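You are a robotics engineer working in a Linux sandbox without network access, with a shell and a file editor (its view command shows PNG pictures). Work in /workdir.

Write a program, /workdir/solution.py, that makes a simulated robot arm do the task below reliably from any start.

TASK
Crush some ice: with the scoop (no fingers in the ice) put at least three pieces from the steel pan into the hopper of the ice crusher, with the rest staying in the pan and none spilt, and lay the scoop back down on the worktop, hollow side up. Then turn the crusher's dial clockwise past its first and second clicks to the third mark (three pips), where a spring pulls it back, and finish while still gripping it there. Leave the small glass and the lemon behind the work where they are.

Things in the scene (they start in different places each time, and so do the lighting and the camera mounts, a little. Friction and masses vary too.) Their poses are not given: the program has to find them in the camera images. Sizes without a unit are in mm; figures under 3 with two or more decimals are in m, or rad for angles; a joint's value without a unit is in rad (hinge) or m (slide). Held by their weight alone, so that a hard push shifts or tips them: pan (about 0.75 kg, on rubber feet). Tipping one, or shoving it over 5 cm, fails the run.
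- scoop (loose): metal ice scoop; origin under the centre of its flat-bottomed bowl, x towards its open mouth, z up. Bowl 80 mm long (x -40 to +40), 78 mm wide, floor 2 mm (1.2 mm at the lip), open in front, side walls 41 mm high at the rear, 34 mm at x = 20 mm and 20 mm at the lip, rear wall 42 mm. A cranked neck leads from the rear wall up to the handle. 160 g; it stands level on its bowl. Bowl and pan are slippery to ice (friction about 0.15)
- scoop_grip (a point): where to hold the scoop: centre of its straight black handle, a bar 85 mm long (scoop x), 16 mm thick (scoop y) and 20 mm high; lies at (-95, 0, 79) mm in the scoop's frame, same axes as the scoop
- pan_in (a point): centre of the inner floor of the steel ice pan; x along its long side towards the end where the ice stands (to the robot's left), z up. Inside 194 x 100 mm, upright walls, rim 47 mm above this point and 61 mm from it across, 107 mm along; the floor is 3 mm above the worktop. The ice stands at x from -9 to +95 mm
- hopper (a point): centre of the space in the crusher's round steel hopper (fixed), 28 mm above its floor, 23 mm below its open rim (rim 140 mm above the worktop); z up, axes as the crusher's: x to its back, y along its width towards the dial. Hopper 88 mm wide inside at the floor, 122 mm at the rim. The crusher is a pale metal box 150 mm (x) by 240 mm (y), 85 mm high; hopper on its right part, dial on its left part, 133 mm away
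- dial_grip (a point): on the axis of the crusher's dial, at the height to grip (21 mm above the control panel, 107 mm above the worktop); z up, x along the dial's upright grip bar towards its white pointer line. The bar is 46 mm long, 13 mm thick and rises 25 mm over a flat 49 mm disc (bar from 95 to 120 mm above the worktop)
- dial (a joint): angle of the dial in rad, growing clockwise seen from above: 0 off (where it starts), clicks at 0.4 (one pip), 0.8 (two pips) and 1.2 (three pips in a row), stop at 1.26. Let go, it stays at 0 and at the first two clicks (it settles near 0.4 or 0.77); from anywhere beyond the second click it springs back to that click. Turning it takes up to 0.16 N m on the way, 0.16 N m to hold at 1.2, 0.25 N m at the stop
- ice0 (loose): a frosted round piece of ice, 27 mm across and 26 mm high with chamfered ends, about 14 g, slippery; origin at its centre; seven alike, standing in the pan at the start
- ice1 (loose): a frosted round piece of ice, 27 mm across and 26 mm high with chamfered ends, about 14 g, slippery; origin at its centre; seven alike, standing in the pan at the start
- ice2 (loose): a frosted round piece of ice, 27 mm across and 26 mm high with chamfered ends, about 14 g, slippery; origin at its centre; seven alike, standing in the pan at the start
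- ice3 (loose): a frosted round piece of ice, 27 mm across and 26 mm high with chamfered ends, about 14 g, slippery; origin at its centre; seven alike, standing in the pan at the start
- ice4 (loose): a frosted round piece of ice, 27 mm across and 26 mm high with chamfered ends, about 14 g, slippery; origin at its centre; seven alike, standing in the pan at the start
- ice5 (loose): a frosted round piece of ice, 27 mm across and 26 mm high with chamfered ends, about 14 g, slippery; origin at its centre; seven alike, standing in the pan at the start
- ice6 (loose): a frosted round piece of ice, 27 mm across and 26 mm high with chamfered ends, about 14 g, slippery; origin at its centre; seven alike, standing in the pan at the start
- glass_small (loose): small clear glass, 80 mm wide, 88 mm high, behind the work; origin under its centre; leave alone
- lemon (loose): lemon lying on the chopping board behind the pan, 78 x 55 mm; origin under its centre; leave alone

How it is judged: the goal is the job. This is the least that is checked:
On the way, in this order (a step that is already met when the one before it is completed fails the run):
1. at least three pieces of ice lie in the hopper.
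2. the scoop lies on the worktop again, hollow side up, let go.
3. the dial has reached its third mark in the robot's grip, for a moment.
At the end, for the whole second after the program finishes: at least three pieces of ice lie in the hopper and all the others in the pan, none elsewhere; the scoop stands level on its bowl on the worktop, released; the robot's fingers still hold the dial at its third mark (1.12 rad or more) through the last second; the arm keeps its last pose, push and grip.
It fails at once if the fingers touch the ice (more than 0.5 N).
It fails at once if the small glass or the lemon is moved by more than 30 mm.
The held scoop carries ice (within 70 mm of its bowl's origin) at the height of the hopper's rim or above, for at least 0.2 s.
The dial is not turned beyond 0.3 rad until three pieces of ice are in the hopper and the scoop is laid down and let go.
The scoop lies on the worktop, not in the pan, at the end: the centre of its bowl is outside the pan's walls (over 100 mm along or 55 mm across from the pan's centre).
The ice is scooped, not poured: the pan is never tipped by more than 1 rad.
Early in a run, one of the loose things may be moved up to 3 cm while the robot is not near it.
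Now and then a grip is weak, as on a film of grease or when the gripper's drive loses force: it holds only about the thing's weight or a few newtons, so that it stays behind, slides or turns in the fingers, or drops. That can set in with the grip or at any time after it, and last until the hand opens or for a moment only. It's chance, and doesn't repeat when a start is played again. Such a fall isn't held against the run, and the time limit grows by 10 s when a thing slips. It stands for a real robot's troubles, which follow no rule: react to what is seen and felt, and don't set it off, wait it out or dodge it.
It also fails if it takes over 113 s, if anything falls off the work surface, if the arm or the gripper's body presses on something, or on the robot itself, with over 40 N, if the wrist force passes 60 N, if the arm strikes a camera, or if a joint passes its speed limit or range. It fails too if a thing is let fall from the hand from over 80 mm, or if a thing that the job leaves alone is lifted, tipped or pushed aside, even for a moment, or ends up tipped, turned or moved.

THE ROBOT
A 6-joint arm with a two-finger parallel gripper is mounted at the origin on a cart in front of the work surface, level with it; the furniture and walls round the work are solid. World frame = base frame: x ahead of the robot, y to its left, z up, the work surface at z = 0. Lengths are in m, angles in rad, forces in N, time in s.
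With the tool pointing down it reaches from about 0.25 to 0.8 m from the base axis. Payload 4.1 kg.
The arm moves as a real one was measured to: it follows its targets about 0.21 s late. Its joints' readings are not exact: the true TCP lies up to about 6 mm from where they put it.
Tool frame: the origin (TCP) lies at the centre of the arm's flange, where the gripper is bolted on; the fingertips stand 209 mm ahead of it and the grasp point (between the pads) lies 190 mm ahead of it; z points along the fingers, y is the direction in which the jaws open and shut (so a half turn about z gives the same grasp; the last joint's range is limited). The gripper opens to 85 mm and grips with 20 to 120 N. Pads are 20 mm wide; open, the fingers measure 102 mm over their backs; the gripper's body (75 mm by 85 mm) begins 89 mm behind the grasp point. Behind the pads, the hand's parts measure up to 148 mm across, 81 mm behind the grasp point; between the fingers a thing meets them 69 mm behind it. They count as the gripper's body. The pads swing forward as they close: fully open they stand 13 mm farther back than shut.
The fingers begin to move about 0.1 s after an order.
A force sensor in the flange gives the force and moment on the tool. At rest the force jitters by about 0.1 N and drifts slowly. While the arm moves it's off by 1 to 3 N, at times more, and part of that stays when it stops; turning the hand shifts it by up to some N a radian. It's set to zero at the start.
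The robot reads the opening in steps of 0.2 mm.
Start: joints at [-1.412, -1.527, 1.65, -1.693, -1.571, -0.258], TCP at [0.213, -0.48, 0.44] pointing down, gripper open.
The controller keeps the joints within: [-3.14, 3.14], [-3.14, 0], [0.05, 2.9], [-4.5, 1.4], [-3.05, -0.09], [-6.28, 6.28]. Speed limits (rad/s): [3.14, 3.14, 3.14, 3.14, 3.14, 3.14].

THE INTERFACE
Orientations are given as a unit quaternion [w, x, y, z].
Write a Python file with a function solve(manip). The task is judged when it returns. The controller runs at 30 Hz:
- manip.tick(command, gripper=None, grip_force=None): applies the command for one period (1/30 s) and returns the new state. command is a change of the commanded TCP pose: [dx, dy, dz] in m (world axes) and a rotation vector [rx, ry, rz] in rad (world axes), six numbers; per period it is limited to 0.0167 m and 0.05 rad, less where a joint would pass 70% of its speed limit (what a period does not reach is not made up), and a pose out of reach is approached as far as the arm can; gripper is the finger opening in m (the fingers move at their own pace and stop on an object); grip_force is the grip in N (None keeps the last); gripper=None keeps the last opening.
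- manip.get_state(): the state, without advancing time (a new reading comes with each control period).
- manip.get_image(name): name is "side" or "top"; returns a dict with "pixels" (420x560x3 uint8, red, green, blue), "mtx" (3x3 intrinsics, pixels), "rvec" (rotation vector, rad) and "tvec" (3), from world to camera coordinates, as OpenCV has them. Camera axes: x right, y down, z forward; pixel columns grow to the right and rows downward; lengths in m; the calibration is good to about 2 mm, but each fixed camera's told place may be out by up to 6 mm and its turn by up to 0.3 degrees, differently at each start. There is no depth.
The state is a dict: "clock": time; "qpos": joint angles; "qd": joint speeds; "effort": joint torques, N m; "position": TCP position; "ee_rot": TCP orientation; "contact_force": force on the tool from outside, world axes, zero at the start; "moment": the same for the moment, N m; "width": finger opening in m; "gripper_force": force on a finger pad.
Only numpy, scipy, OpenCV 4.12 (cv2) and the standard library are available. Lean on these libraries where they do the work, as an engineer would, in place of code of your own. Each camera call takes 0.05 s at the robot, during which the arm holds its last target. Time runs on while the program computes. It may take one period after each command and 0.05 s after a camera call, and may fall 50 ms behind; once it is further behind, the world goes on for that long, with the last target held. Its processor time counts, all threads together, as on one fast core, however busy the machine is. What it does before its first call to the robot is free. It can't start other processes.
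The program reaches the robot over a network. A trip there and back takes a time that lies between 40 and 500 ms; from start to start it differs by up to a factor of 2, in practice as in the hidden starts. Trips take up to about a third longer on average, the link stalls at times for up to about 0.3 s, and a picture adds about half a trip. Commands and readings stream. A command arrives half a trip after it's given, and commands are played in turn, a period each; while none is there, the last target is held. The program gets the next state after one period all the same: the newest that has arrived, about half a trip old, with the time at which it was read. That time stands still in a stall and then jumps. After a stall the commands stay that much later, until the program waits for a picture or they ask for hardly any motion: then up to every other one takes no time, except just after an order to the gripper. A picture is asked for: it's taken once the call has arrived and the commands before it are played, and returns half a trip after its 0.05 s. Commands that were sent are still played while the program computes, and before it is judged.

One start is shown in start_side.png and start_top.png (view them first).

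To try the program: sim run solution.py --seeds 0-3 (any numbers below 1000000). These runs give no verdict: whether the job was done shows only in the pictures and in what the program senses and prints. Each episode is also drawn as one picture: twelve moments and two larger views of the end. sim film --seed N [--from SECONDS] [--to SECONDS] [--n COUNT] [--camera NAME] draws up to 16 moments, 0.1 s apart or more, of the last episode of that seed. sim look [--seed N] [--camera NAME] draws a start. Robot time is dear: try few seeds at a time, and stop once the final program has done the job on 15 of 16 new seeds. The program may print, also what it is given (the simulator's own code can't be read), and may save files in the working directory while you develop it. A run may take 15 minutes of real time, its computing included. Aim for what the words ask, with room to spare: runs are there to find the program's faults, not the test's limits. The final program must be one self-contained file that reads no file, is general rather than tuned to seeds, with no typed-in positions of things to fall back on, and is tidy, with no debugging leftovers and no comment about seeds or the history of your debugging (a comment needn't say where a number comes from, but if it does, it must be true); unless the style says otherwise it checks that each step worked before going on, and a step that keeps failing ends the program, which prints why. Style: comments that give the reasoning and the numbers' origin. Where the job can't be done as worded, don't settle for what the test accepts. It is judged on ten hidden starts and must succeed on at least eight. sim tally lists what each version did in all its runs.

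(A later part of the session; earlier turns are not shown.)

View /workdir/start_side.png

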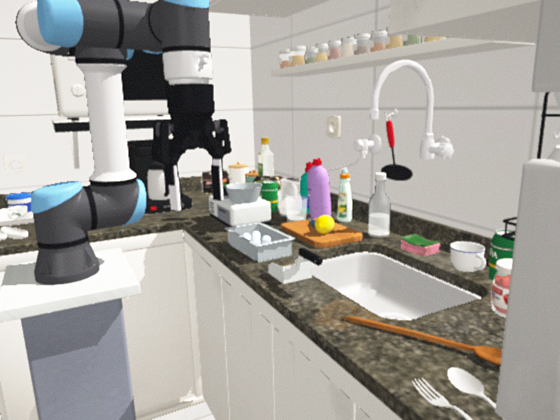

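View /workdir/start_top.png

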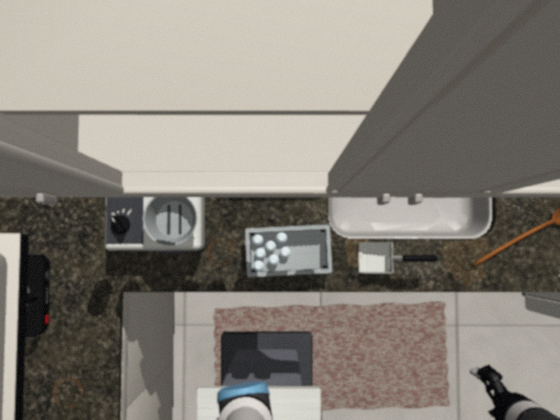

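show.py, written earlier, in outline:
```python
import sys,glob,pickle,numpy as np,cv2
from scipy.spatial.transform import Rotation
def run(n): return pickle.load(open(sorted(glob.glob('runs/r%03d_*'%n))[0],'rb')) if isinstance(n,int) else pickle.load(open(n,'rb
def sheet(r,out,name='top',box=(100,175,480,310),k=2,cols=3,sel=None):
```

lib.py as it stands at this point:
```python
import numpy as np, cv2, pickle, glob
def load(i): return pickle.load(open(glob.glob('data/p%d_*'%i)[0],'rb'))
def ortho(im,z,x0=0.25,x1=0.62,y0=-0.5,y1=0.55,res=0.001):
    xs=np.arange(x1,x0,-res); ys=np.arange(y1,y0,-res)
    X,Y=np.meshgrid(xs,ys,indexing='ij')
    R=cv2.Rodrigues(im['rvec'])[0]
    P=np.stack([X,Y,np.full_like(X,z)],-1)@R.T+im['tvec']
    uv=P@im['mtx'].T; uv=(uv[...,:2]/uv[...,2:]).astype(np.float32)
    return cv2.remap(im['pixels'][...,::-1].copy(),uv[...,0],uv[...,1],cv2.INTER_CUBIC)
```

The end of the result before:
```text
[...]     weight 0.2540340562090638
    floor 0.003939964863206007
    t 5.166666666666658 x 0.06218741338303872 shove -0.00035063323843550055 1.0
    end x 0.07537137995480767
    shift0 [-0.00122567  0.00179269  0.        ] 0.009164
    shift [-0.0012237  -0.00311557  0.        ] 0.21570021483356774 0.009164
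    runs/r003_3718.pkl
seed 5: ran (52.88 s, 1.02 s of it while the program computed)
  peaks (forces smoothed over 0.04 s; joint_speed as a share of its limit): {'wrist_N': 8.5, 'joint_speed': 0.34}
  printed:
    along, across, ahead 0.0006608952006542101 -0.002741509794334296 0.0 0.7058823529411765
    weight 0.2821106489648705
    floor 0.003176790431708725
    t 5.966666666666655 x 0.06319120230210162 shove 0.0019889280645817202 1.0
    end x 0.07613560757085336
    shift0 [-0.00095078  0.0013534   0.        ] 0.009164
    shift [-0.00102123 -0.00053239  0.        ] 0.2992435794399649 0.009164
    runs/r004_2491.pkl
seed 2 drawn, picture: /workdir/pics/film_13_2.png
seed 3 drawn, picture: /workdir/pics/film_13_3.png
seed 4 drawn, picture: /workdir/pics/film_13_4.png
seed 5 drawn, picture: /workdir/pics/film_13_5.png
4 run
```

```bash
cd /workdir; python3 -c "
from show import *
o=[]
for n in (6,5,3,4):
    r=run(n);N=len(r['ims']);sheet(r,'/tmp/x.png',box=(140,180,350,290),k=2.6,cols=4,sel=[N-5,N-4,N-2,N-1]);o.append(cv2.imread('/tmp/x.png'))
cv2.imwrite('/tmp/a.png',np.vstack(o));plot(run(6),'/tmp/b.png')
o=[]
for n in (2,1,6,5,3,4):
    r=run(n);i=[i for i,im in enumerate(r['ims']) if im['state']['width']<.02][0];sheet(r,'/tmp/x.png',box=(355,220,455,295),k=6,cols=1,sel=[i]);o.append(cv2.imread('/tmp/x.png'))
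cv2.imwrite('/tmp/c.png',np.vstack([np.hstack(o[:3]),np.hstack(o[3:])]))
"
```

View /tmp/a.png

View /tmp/b.png

View /tmp/c.png

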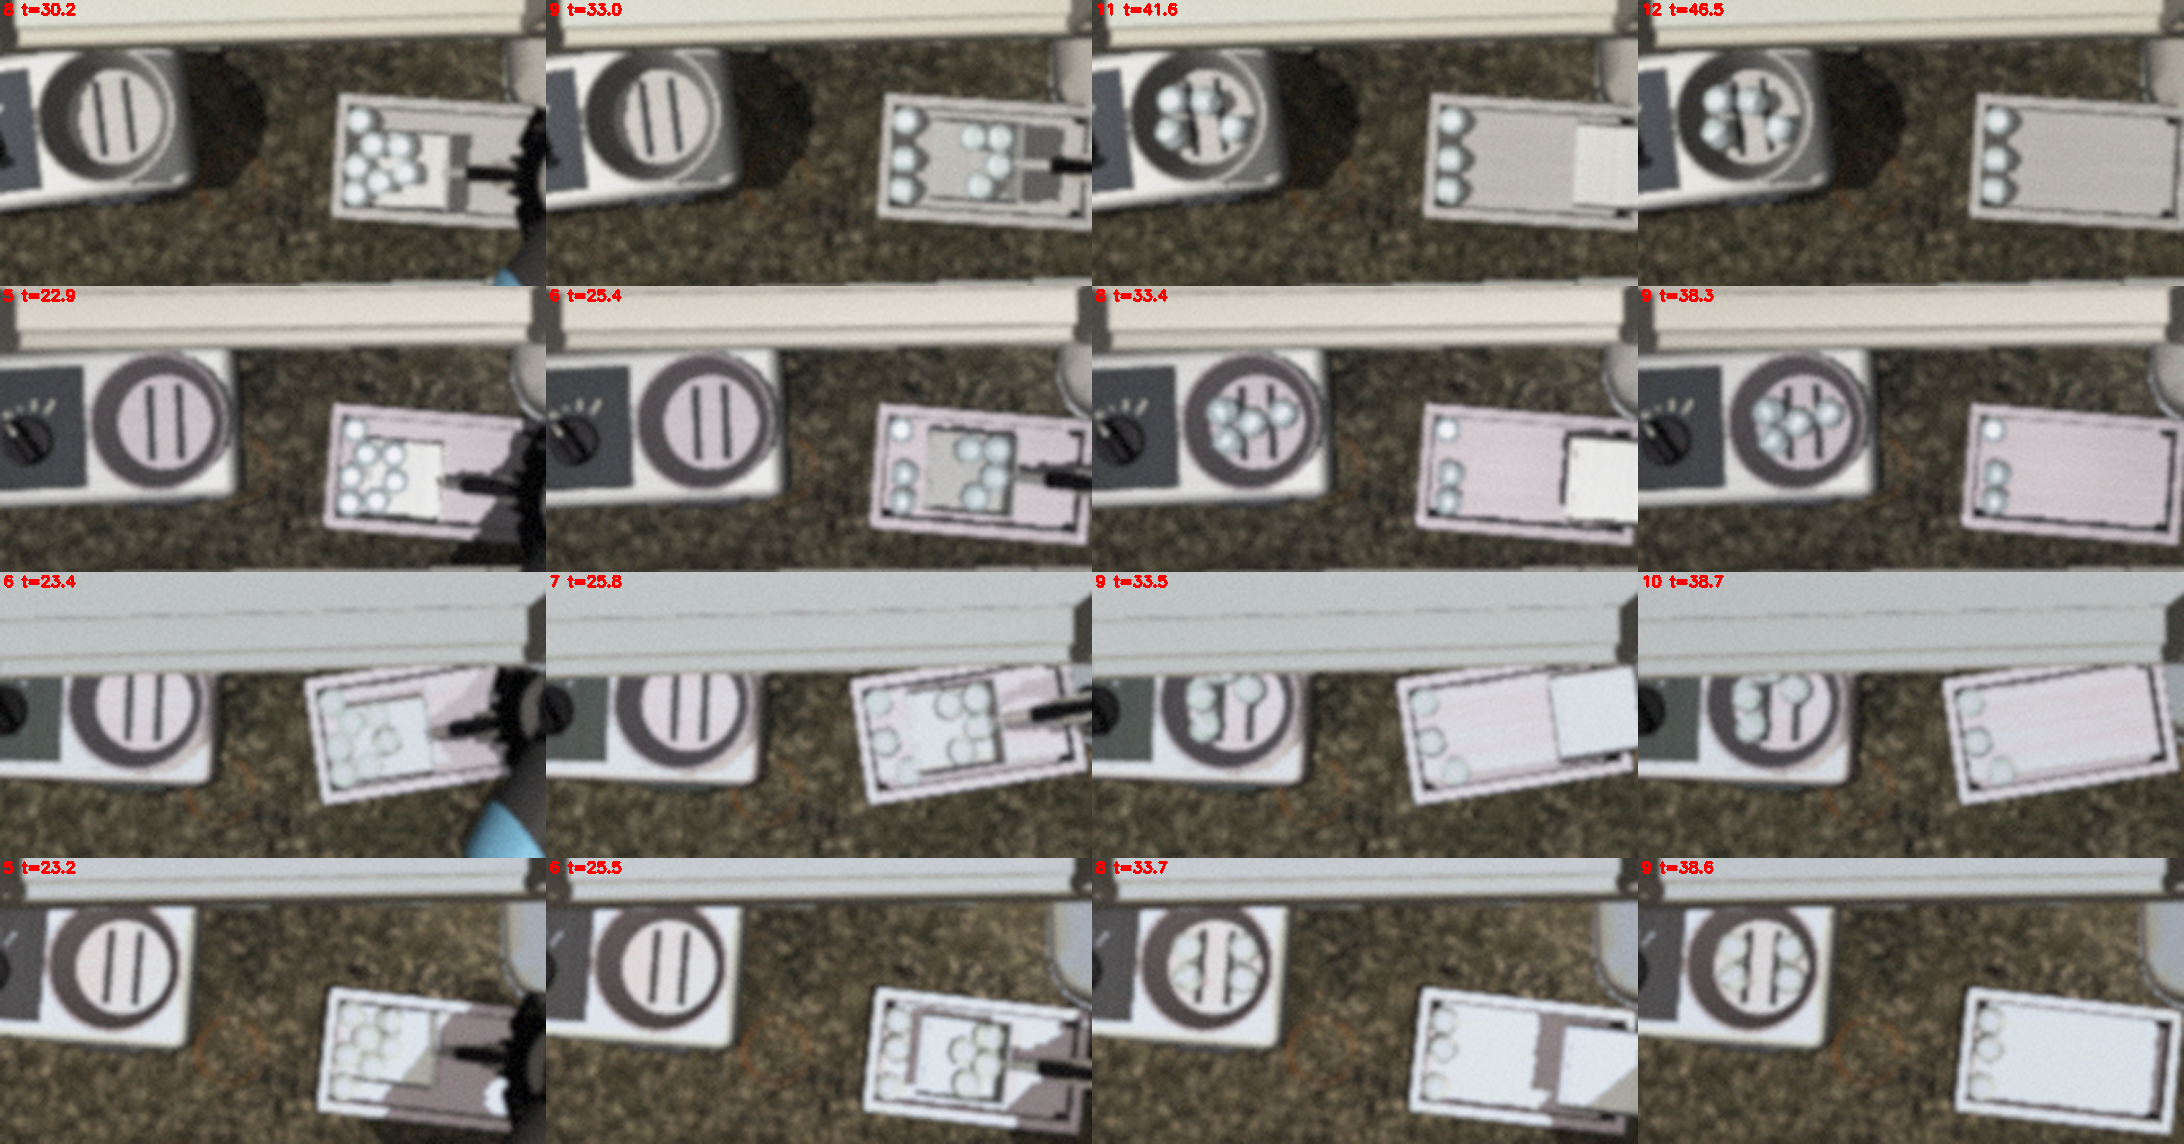

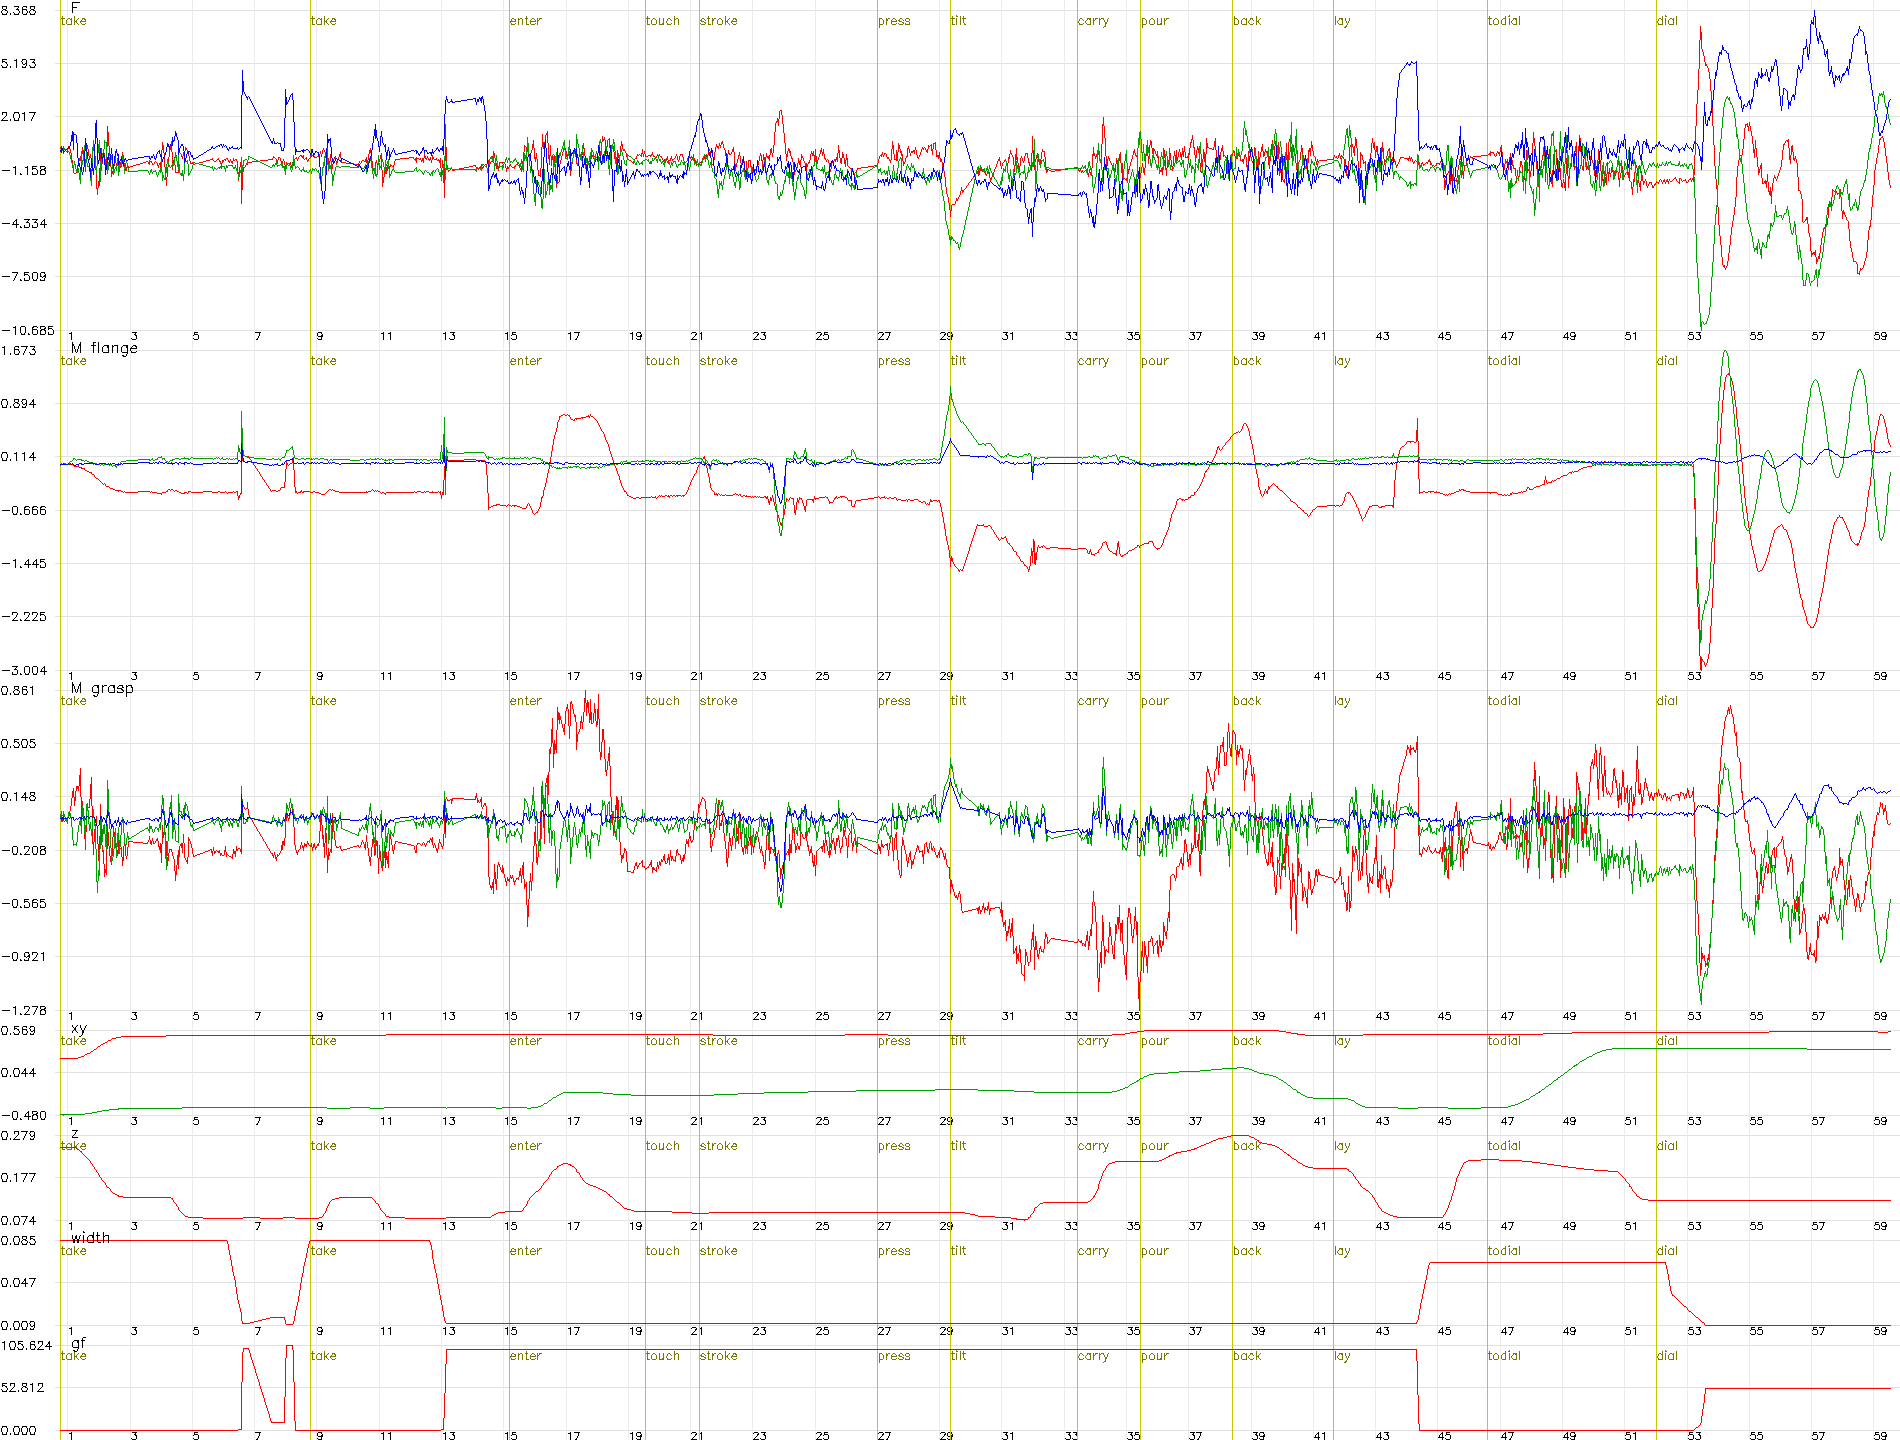

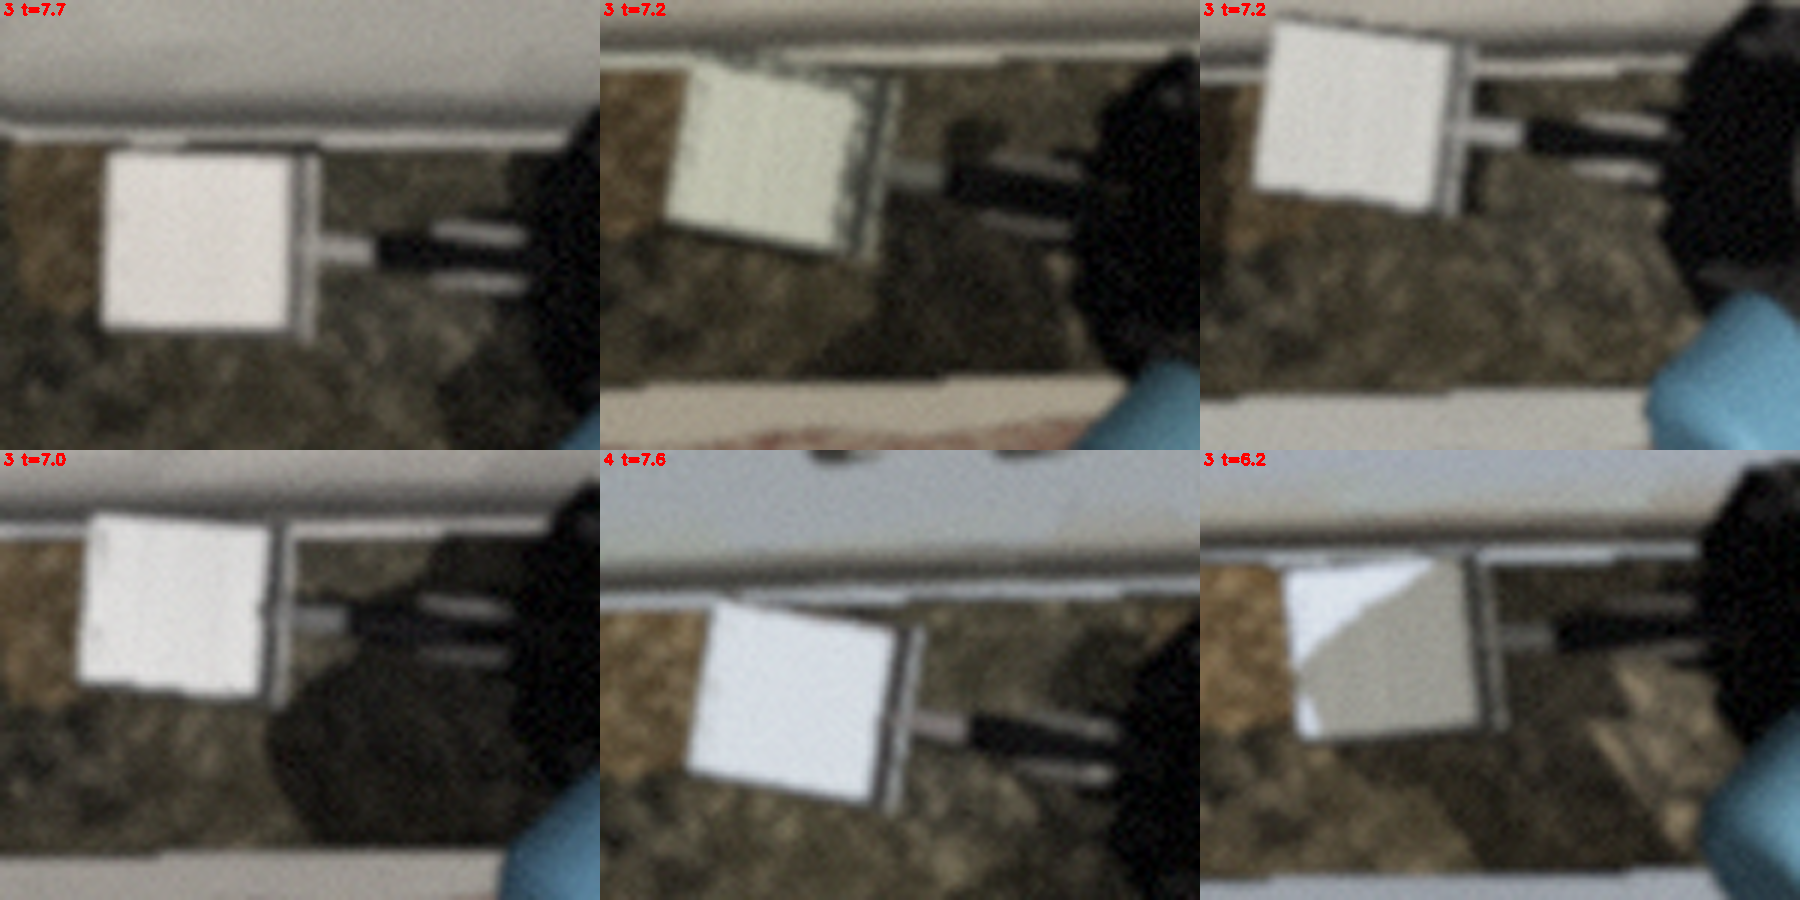

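```bash
cd /workdir; cat > ice.py <<'E'


# ---- Counting ice ----

def ice_map(view, T, xs, ys):
    """Likeness to a piece of ice over the xy plane of T (1 mm grid).

    A piece is round, and from its top to its flank it gets darker and, against the steel, less blue-green."""
    plan = cv2.GaussianBlur(view.plan(view.rgb, T, xs, ys), (0, 0), 1.3)
    light = plan.mean(axis=2)
    tint = cv2.GaussianBlur(plan[..., 1] - plan[..., 0], (0, 0), 1.5)
    votes = []
    for a in np.linspace(0, 2 * np.pi, 16, endpoint=False):
        def at(picture, r):
            return shift(picture, (-r * np.cos(a), -r * np.sin(a)), order=0, mode="nearest")
        dimmer = at(light, 5) - np.minimum(at(light, 10), at(light, 13))
        greener = at(tint, 7) - at(tint, 16)
        votes.append(np.tanh(dimmer / 8 + np.maximum(greener, 0) / 8))
    return cv2.GaussianBlur(np.mean(votes, axis=0) - 0.5 * np.std(votes, axis=0), (0, 0), 1.5), light
E
cat > ti.py <<'E'
from show import *; from lib import load
exec(open('vis.py').read()+open('ice.py').read())
from scipy.ndimage import shift
def peaks(s,ok,th=.15):
    s=np.where(ok,s,-1);o=[]
    I,J=np.indices(s.shape)
    while s.max()>th and len(o)<9:
        i,j=np.unravel_index(s.argmax(),s.shape);o.append((i,j,s[i,j]));s[np.hypot(I-i,J-j)<21]=-1
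    return o
rows=[]
for n in (2,1,6,5,3,4):
    r=run(n);tops=[View(i) for i in r['ims'] if i['name']=='top'];v0=tops[0];v1=tops[-2] if n<3 else tops[-1]
    cr=flat(find_crusher(v0)[0]);row=[]
    for v in (v0,v1):
        pan=flat(find_pan(v)[0])
        for T,xs,ys,kind in ((pan@pose((0,0,.022)),np.arange(-.11,.11,.001),np.arange(-.06,.06,.001),0),(cr@pose((0,0,.108)),np.arange(-.11,.11,.001),np.arange(-.06,.06,.001),1)):
            s,l=ice_map(v,T,xs,ys);X,Y=np.meshgrid(xs,ys,indexing='ij')
            ok=np.hypot(X,Y)<.042 if kind else (abs(X)<.086)&(abs(Y)<.039)
            p=peaks(s,ok);print(n,'hop' if kind else 'pan',np.round([q[2] for q in p],2))
            a=cv2.resize(v.plan(v.rgb,T,xs,ys)[...,::-1].astype(np.uint8),None,fx=2,fy=2)
            for i,j,q in p: cv2.putText(a,'%d'%(q*100),(2*j-10,2*i+4),0,.45,(0,0,255))
            row.append(a)
    rows.append(np.hstack(row))
cv2.imwrite('/tmp/a.png',np.vstack([np.hstack(rows[i:i+2]) for i in (0,2,4)]))
E
python3 ti.py
```

View /tmp/a.png

```text
2 pan [1.   1.   1.   1.   1.   1.   1.   0.49 0.44]
2 hop [0.82 0.77 0.68 0.67 0.66 0.66 0.63 0.57 0.53]
2 pan [1.   1.   1.   1.   0.61 0.41 0.35 0.34 0.33]
2 hop [1.   1.   1.   0.97 0.86 0.75 0.74 0.66 0.56]
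1 pan [1.   1.   1.   1.   1.   1.   1.   0.47 0.47]
1 hop [0.76 0.76 0.69 0.68 0.66 0.63 0.61 0.58 0.4 ]
1 pan [1.   1.   1.   1.   1.   1.   1.   0.5  0.47]
1 hop [0.77 0.71 0.7  0.68 0.67 0.67 0.66 0.56 0.34]
6 pan [1.   1.   1.   1.   1.   1.   1.   0.49 0.49]
6 hop [0.79 0.79 0.79 0.74 0.74 0.72 0.65 0.63 0.6 ]
6 pan [1.   1.   1.   0.47 0.46 0.45 0.44 0.43 0.39]
6 hop [1.   1.   1.   1.   0.98 0.87 0.78 0.77 0.72]
5 pan [1.   1.   1.   1.   1.   1.   1.   0.67 0.61]
5 hop [0.8  0.75 0.74 0.73 0.69 0.67 0.62 0.54 0.48]
5 pan [1.   1.   1.   0.62 0.53 0.5  0.39 0.36 0.34]
5 hop [1.   1.   1.   1.   0.94 0.9  0.88 0.85 0.8 ]
3 pan [0.97 0.96 0.95 0.93 0.91 0.86 0.83 0.79 0.73]
3 hop [0.8  0.72 0.72 0.72 0.64 0.63 0.6  0.56 0.51]
3 pan [1.   0.98 0.95 0.94 0.68 0.62 0.59 0.58 0.52]
3 hop [0.99 0.99 0.99 0.82 0.77 0.74 0.69 0.54 0.49]
4 pan [0.84 0.76 0.75 0.71 0.69 0.62 0.58 0.58 0.54]
4 hop [0.85 0.81 0.75 0.74 0.73 0.62 0.6  0.57 0.5 ]
4 pan [0.95 0.94 0.84 0.48 0.48 0.41 0.41 0.35 0.33]
4 hop [1.   1.   0.99 0.98 0.88 0.84 0.82 0.82 0.69]
```

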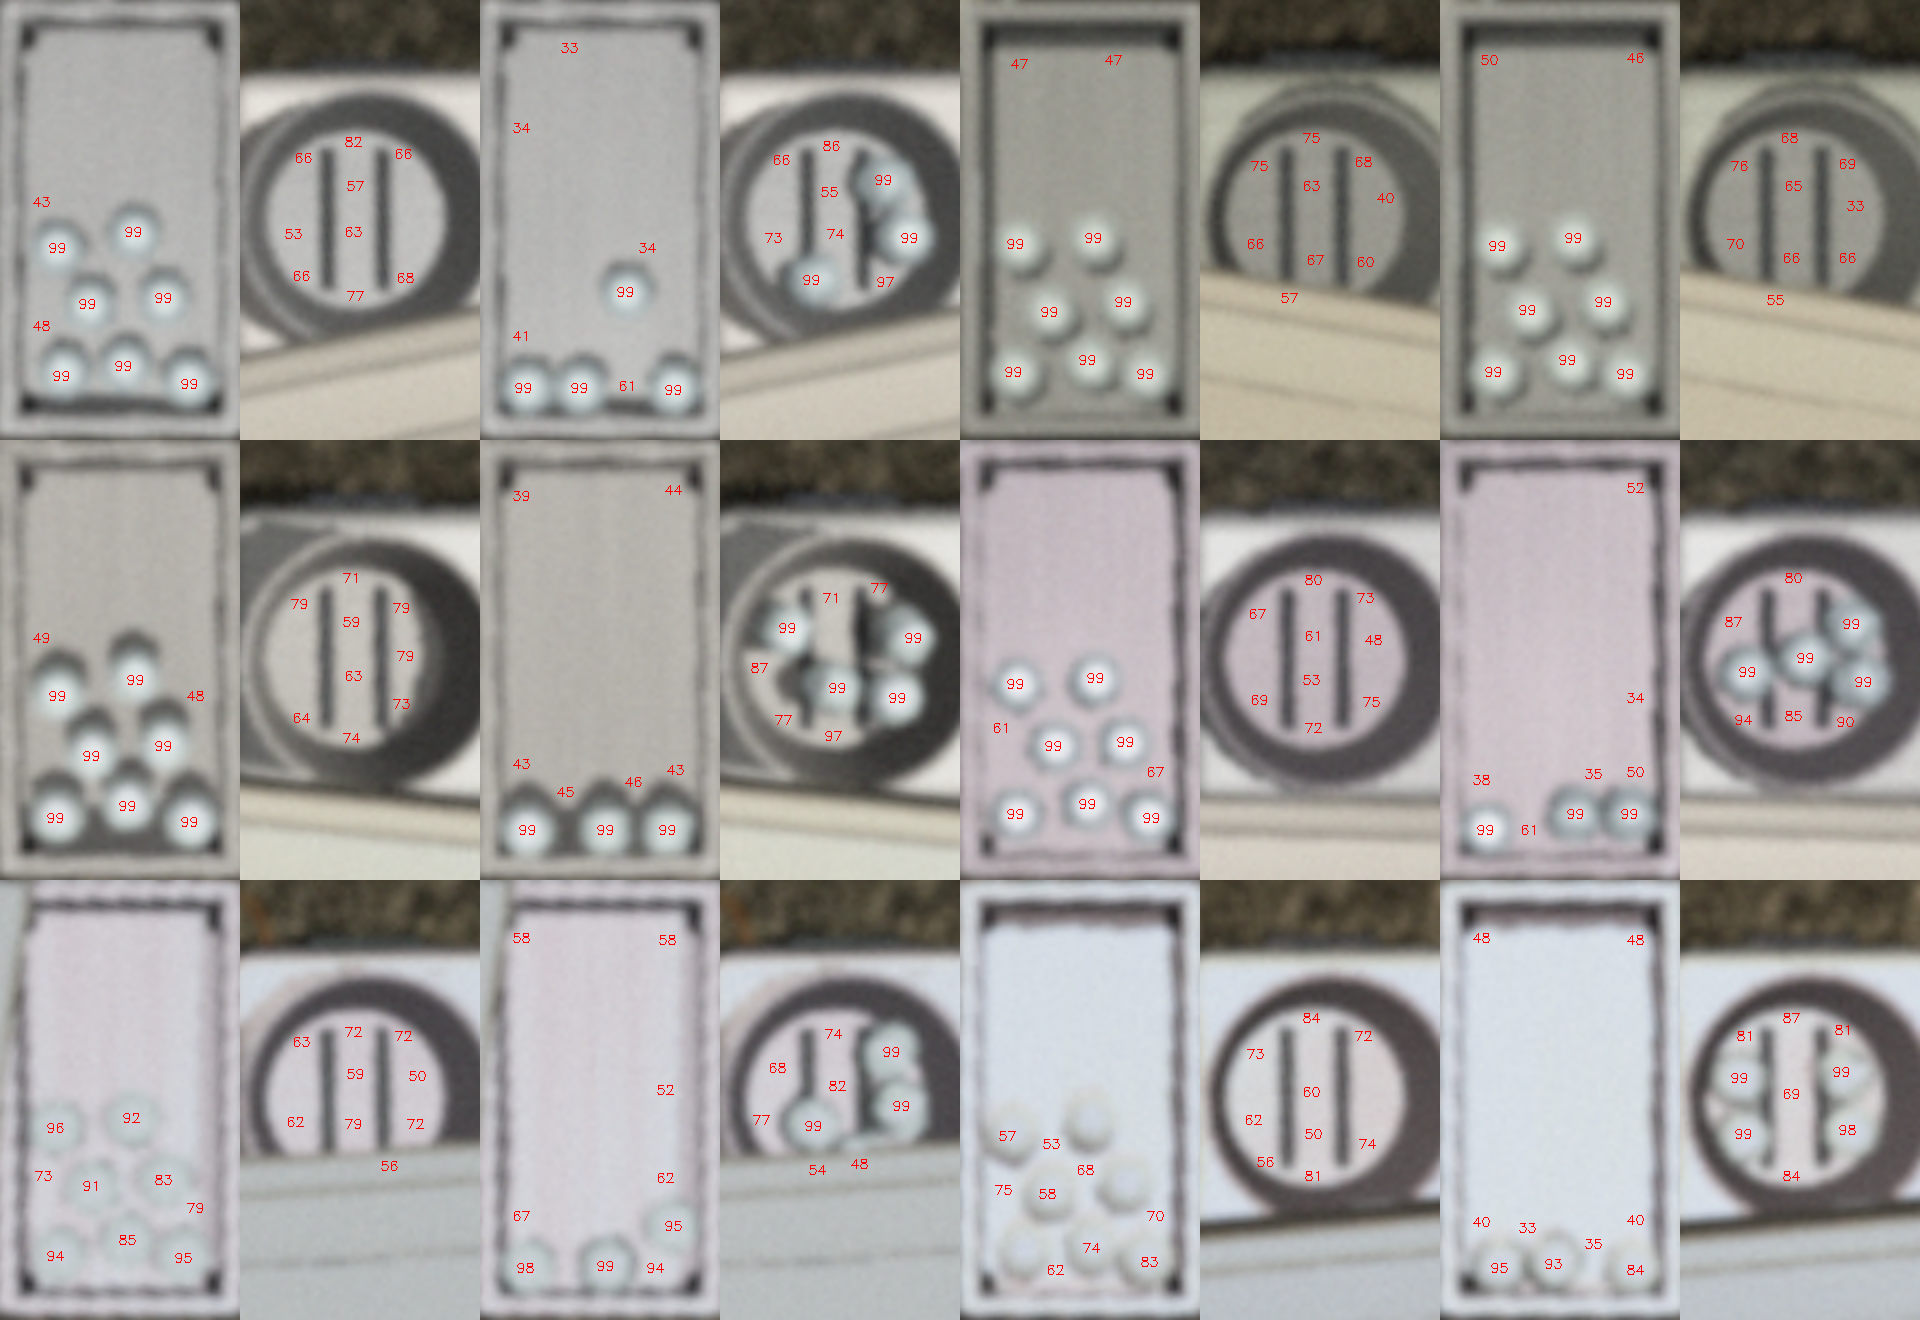

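```bash
cd /workdir; cat > ti2.py <<'E'
from show import *
exec(open('vis.py').read())
rows=[]
for n in (2,6,5,3,4):
    r=run(n);tops=[View(i) for i in r['ims'] if i['name']=='top'];v0=tops[0];v1=tops[-2] if n<3 else tops[-1]
    cr=flat(find_crusher(v0)[0]);xs=np.arange(-.06,.06,.001);T=cr@pose((0,0,.108))
    a,b=[cv2.GaussianBlur(v.plan(v.rgb,T,xs,xs),(0,0),1.5) for v in (v0,v1)]
    d=b-a;f=lambda x,k:np.dstack([np.clip(128+k*x,0,255)]*3)
    c=lambda p,i,j:np.log((p[...,i]+10)/(p[...,j]+10))
    gb=lambda x:cv2.GaussianBlur(x,(0,0),2)
    print(n,a[60,60],np.percentile(gb(c(b,1,0)-c(a,1,0)),[1,10,50,90,95,99]).round(3))
    rows.append(np.hstack([b[...,::-1],f(d.mean(2),3),f(gb(c(b,1,0)-c(a,1,0)),1500),f(gb(c(b,2,0)-c(a,2,0)),1500),f(gb(c(b,1,0)-c(b,1,0)[60,60]),1500)]))
cv2.imwrite('/tmp/a.png',cv2.resize(np.vstack(rows),None,fx=2.3,fy=2.3))
E
python3 ti2.py
```

View /tmp/a.png

```text
2 [191.21454 191.2192  189.24167] [-0.01  -0.004  0.002  0.042  0.05   0.055]
6 [199.36946 196.02791 189.99805] [-0.015 -0.005  0.003  0.052  0.058  0.065]
5 [191.92767 182.82968 187.86488] [-0.01  -0.004  0.003  0.084  0.092  0.097]
3 [207.60997 203.82378 209.49867] [-0.011 -0.004  0.002  0.054  0.065  0.077]
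4 [213.08128 208.88954 211.68419] [-0.021 -0.005  0.002  0.035  0.051  0.057]
[ WARN:0@1.390] global loadsave.cpp:1063 imwrite_ Unsupported depth image for selected encoder is fallbacked to CV_8U.
```

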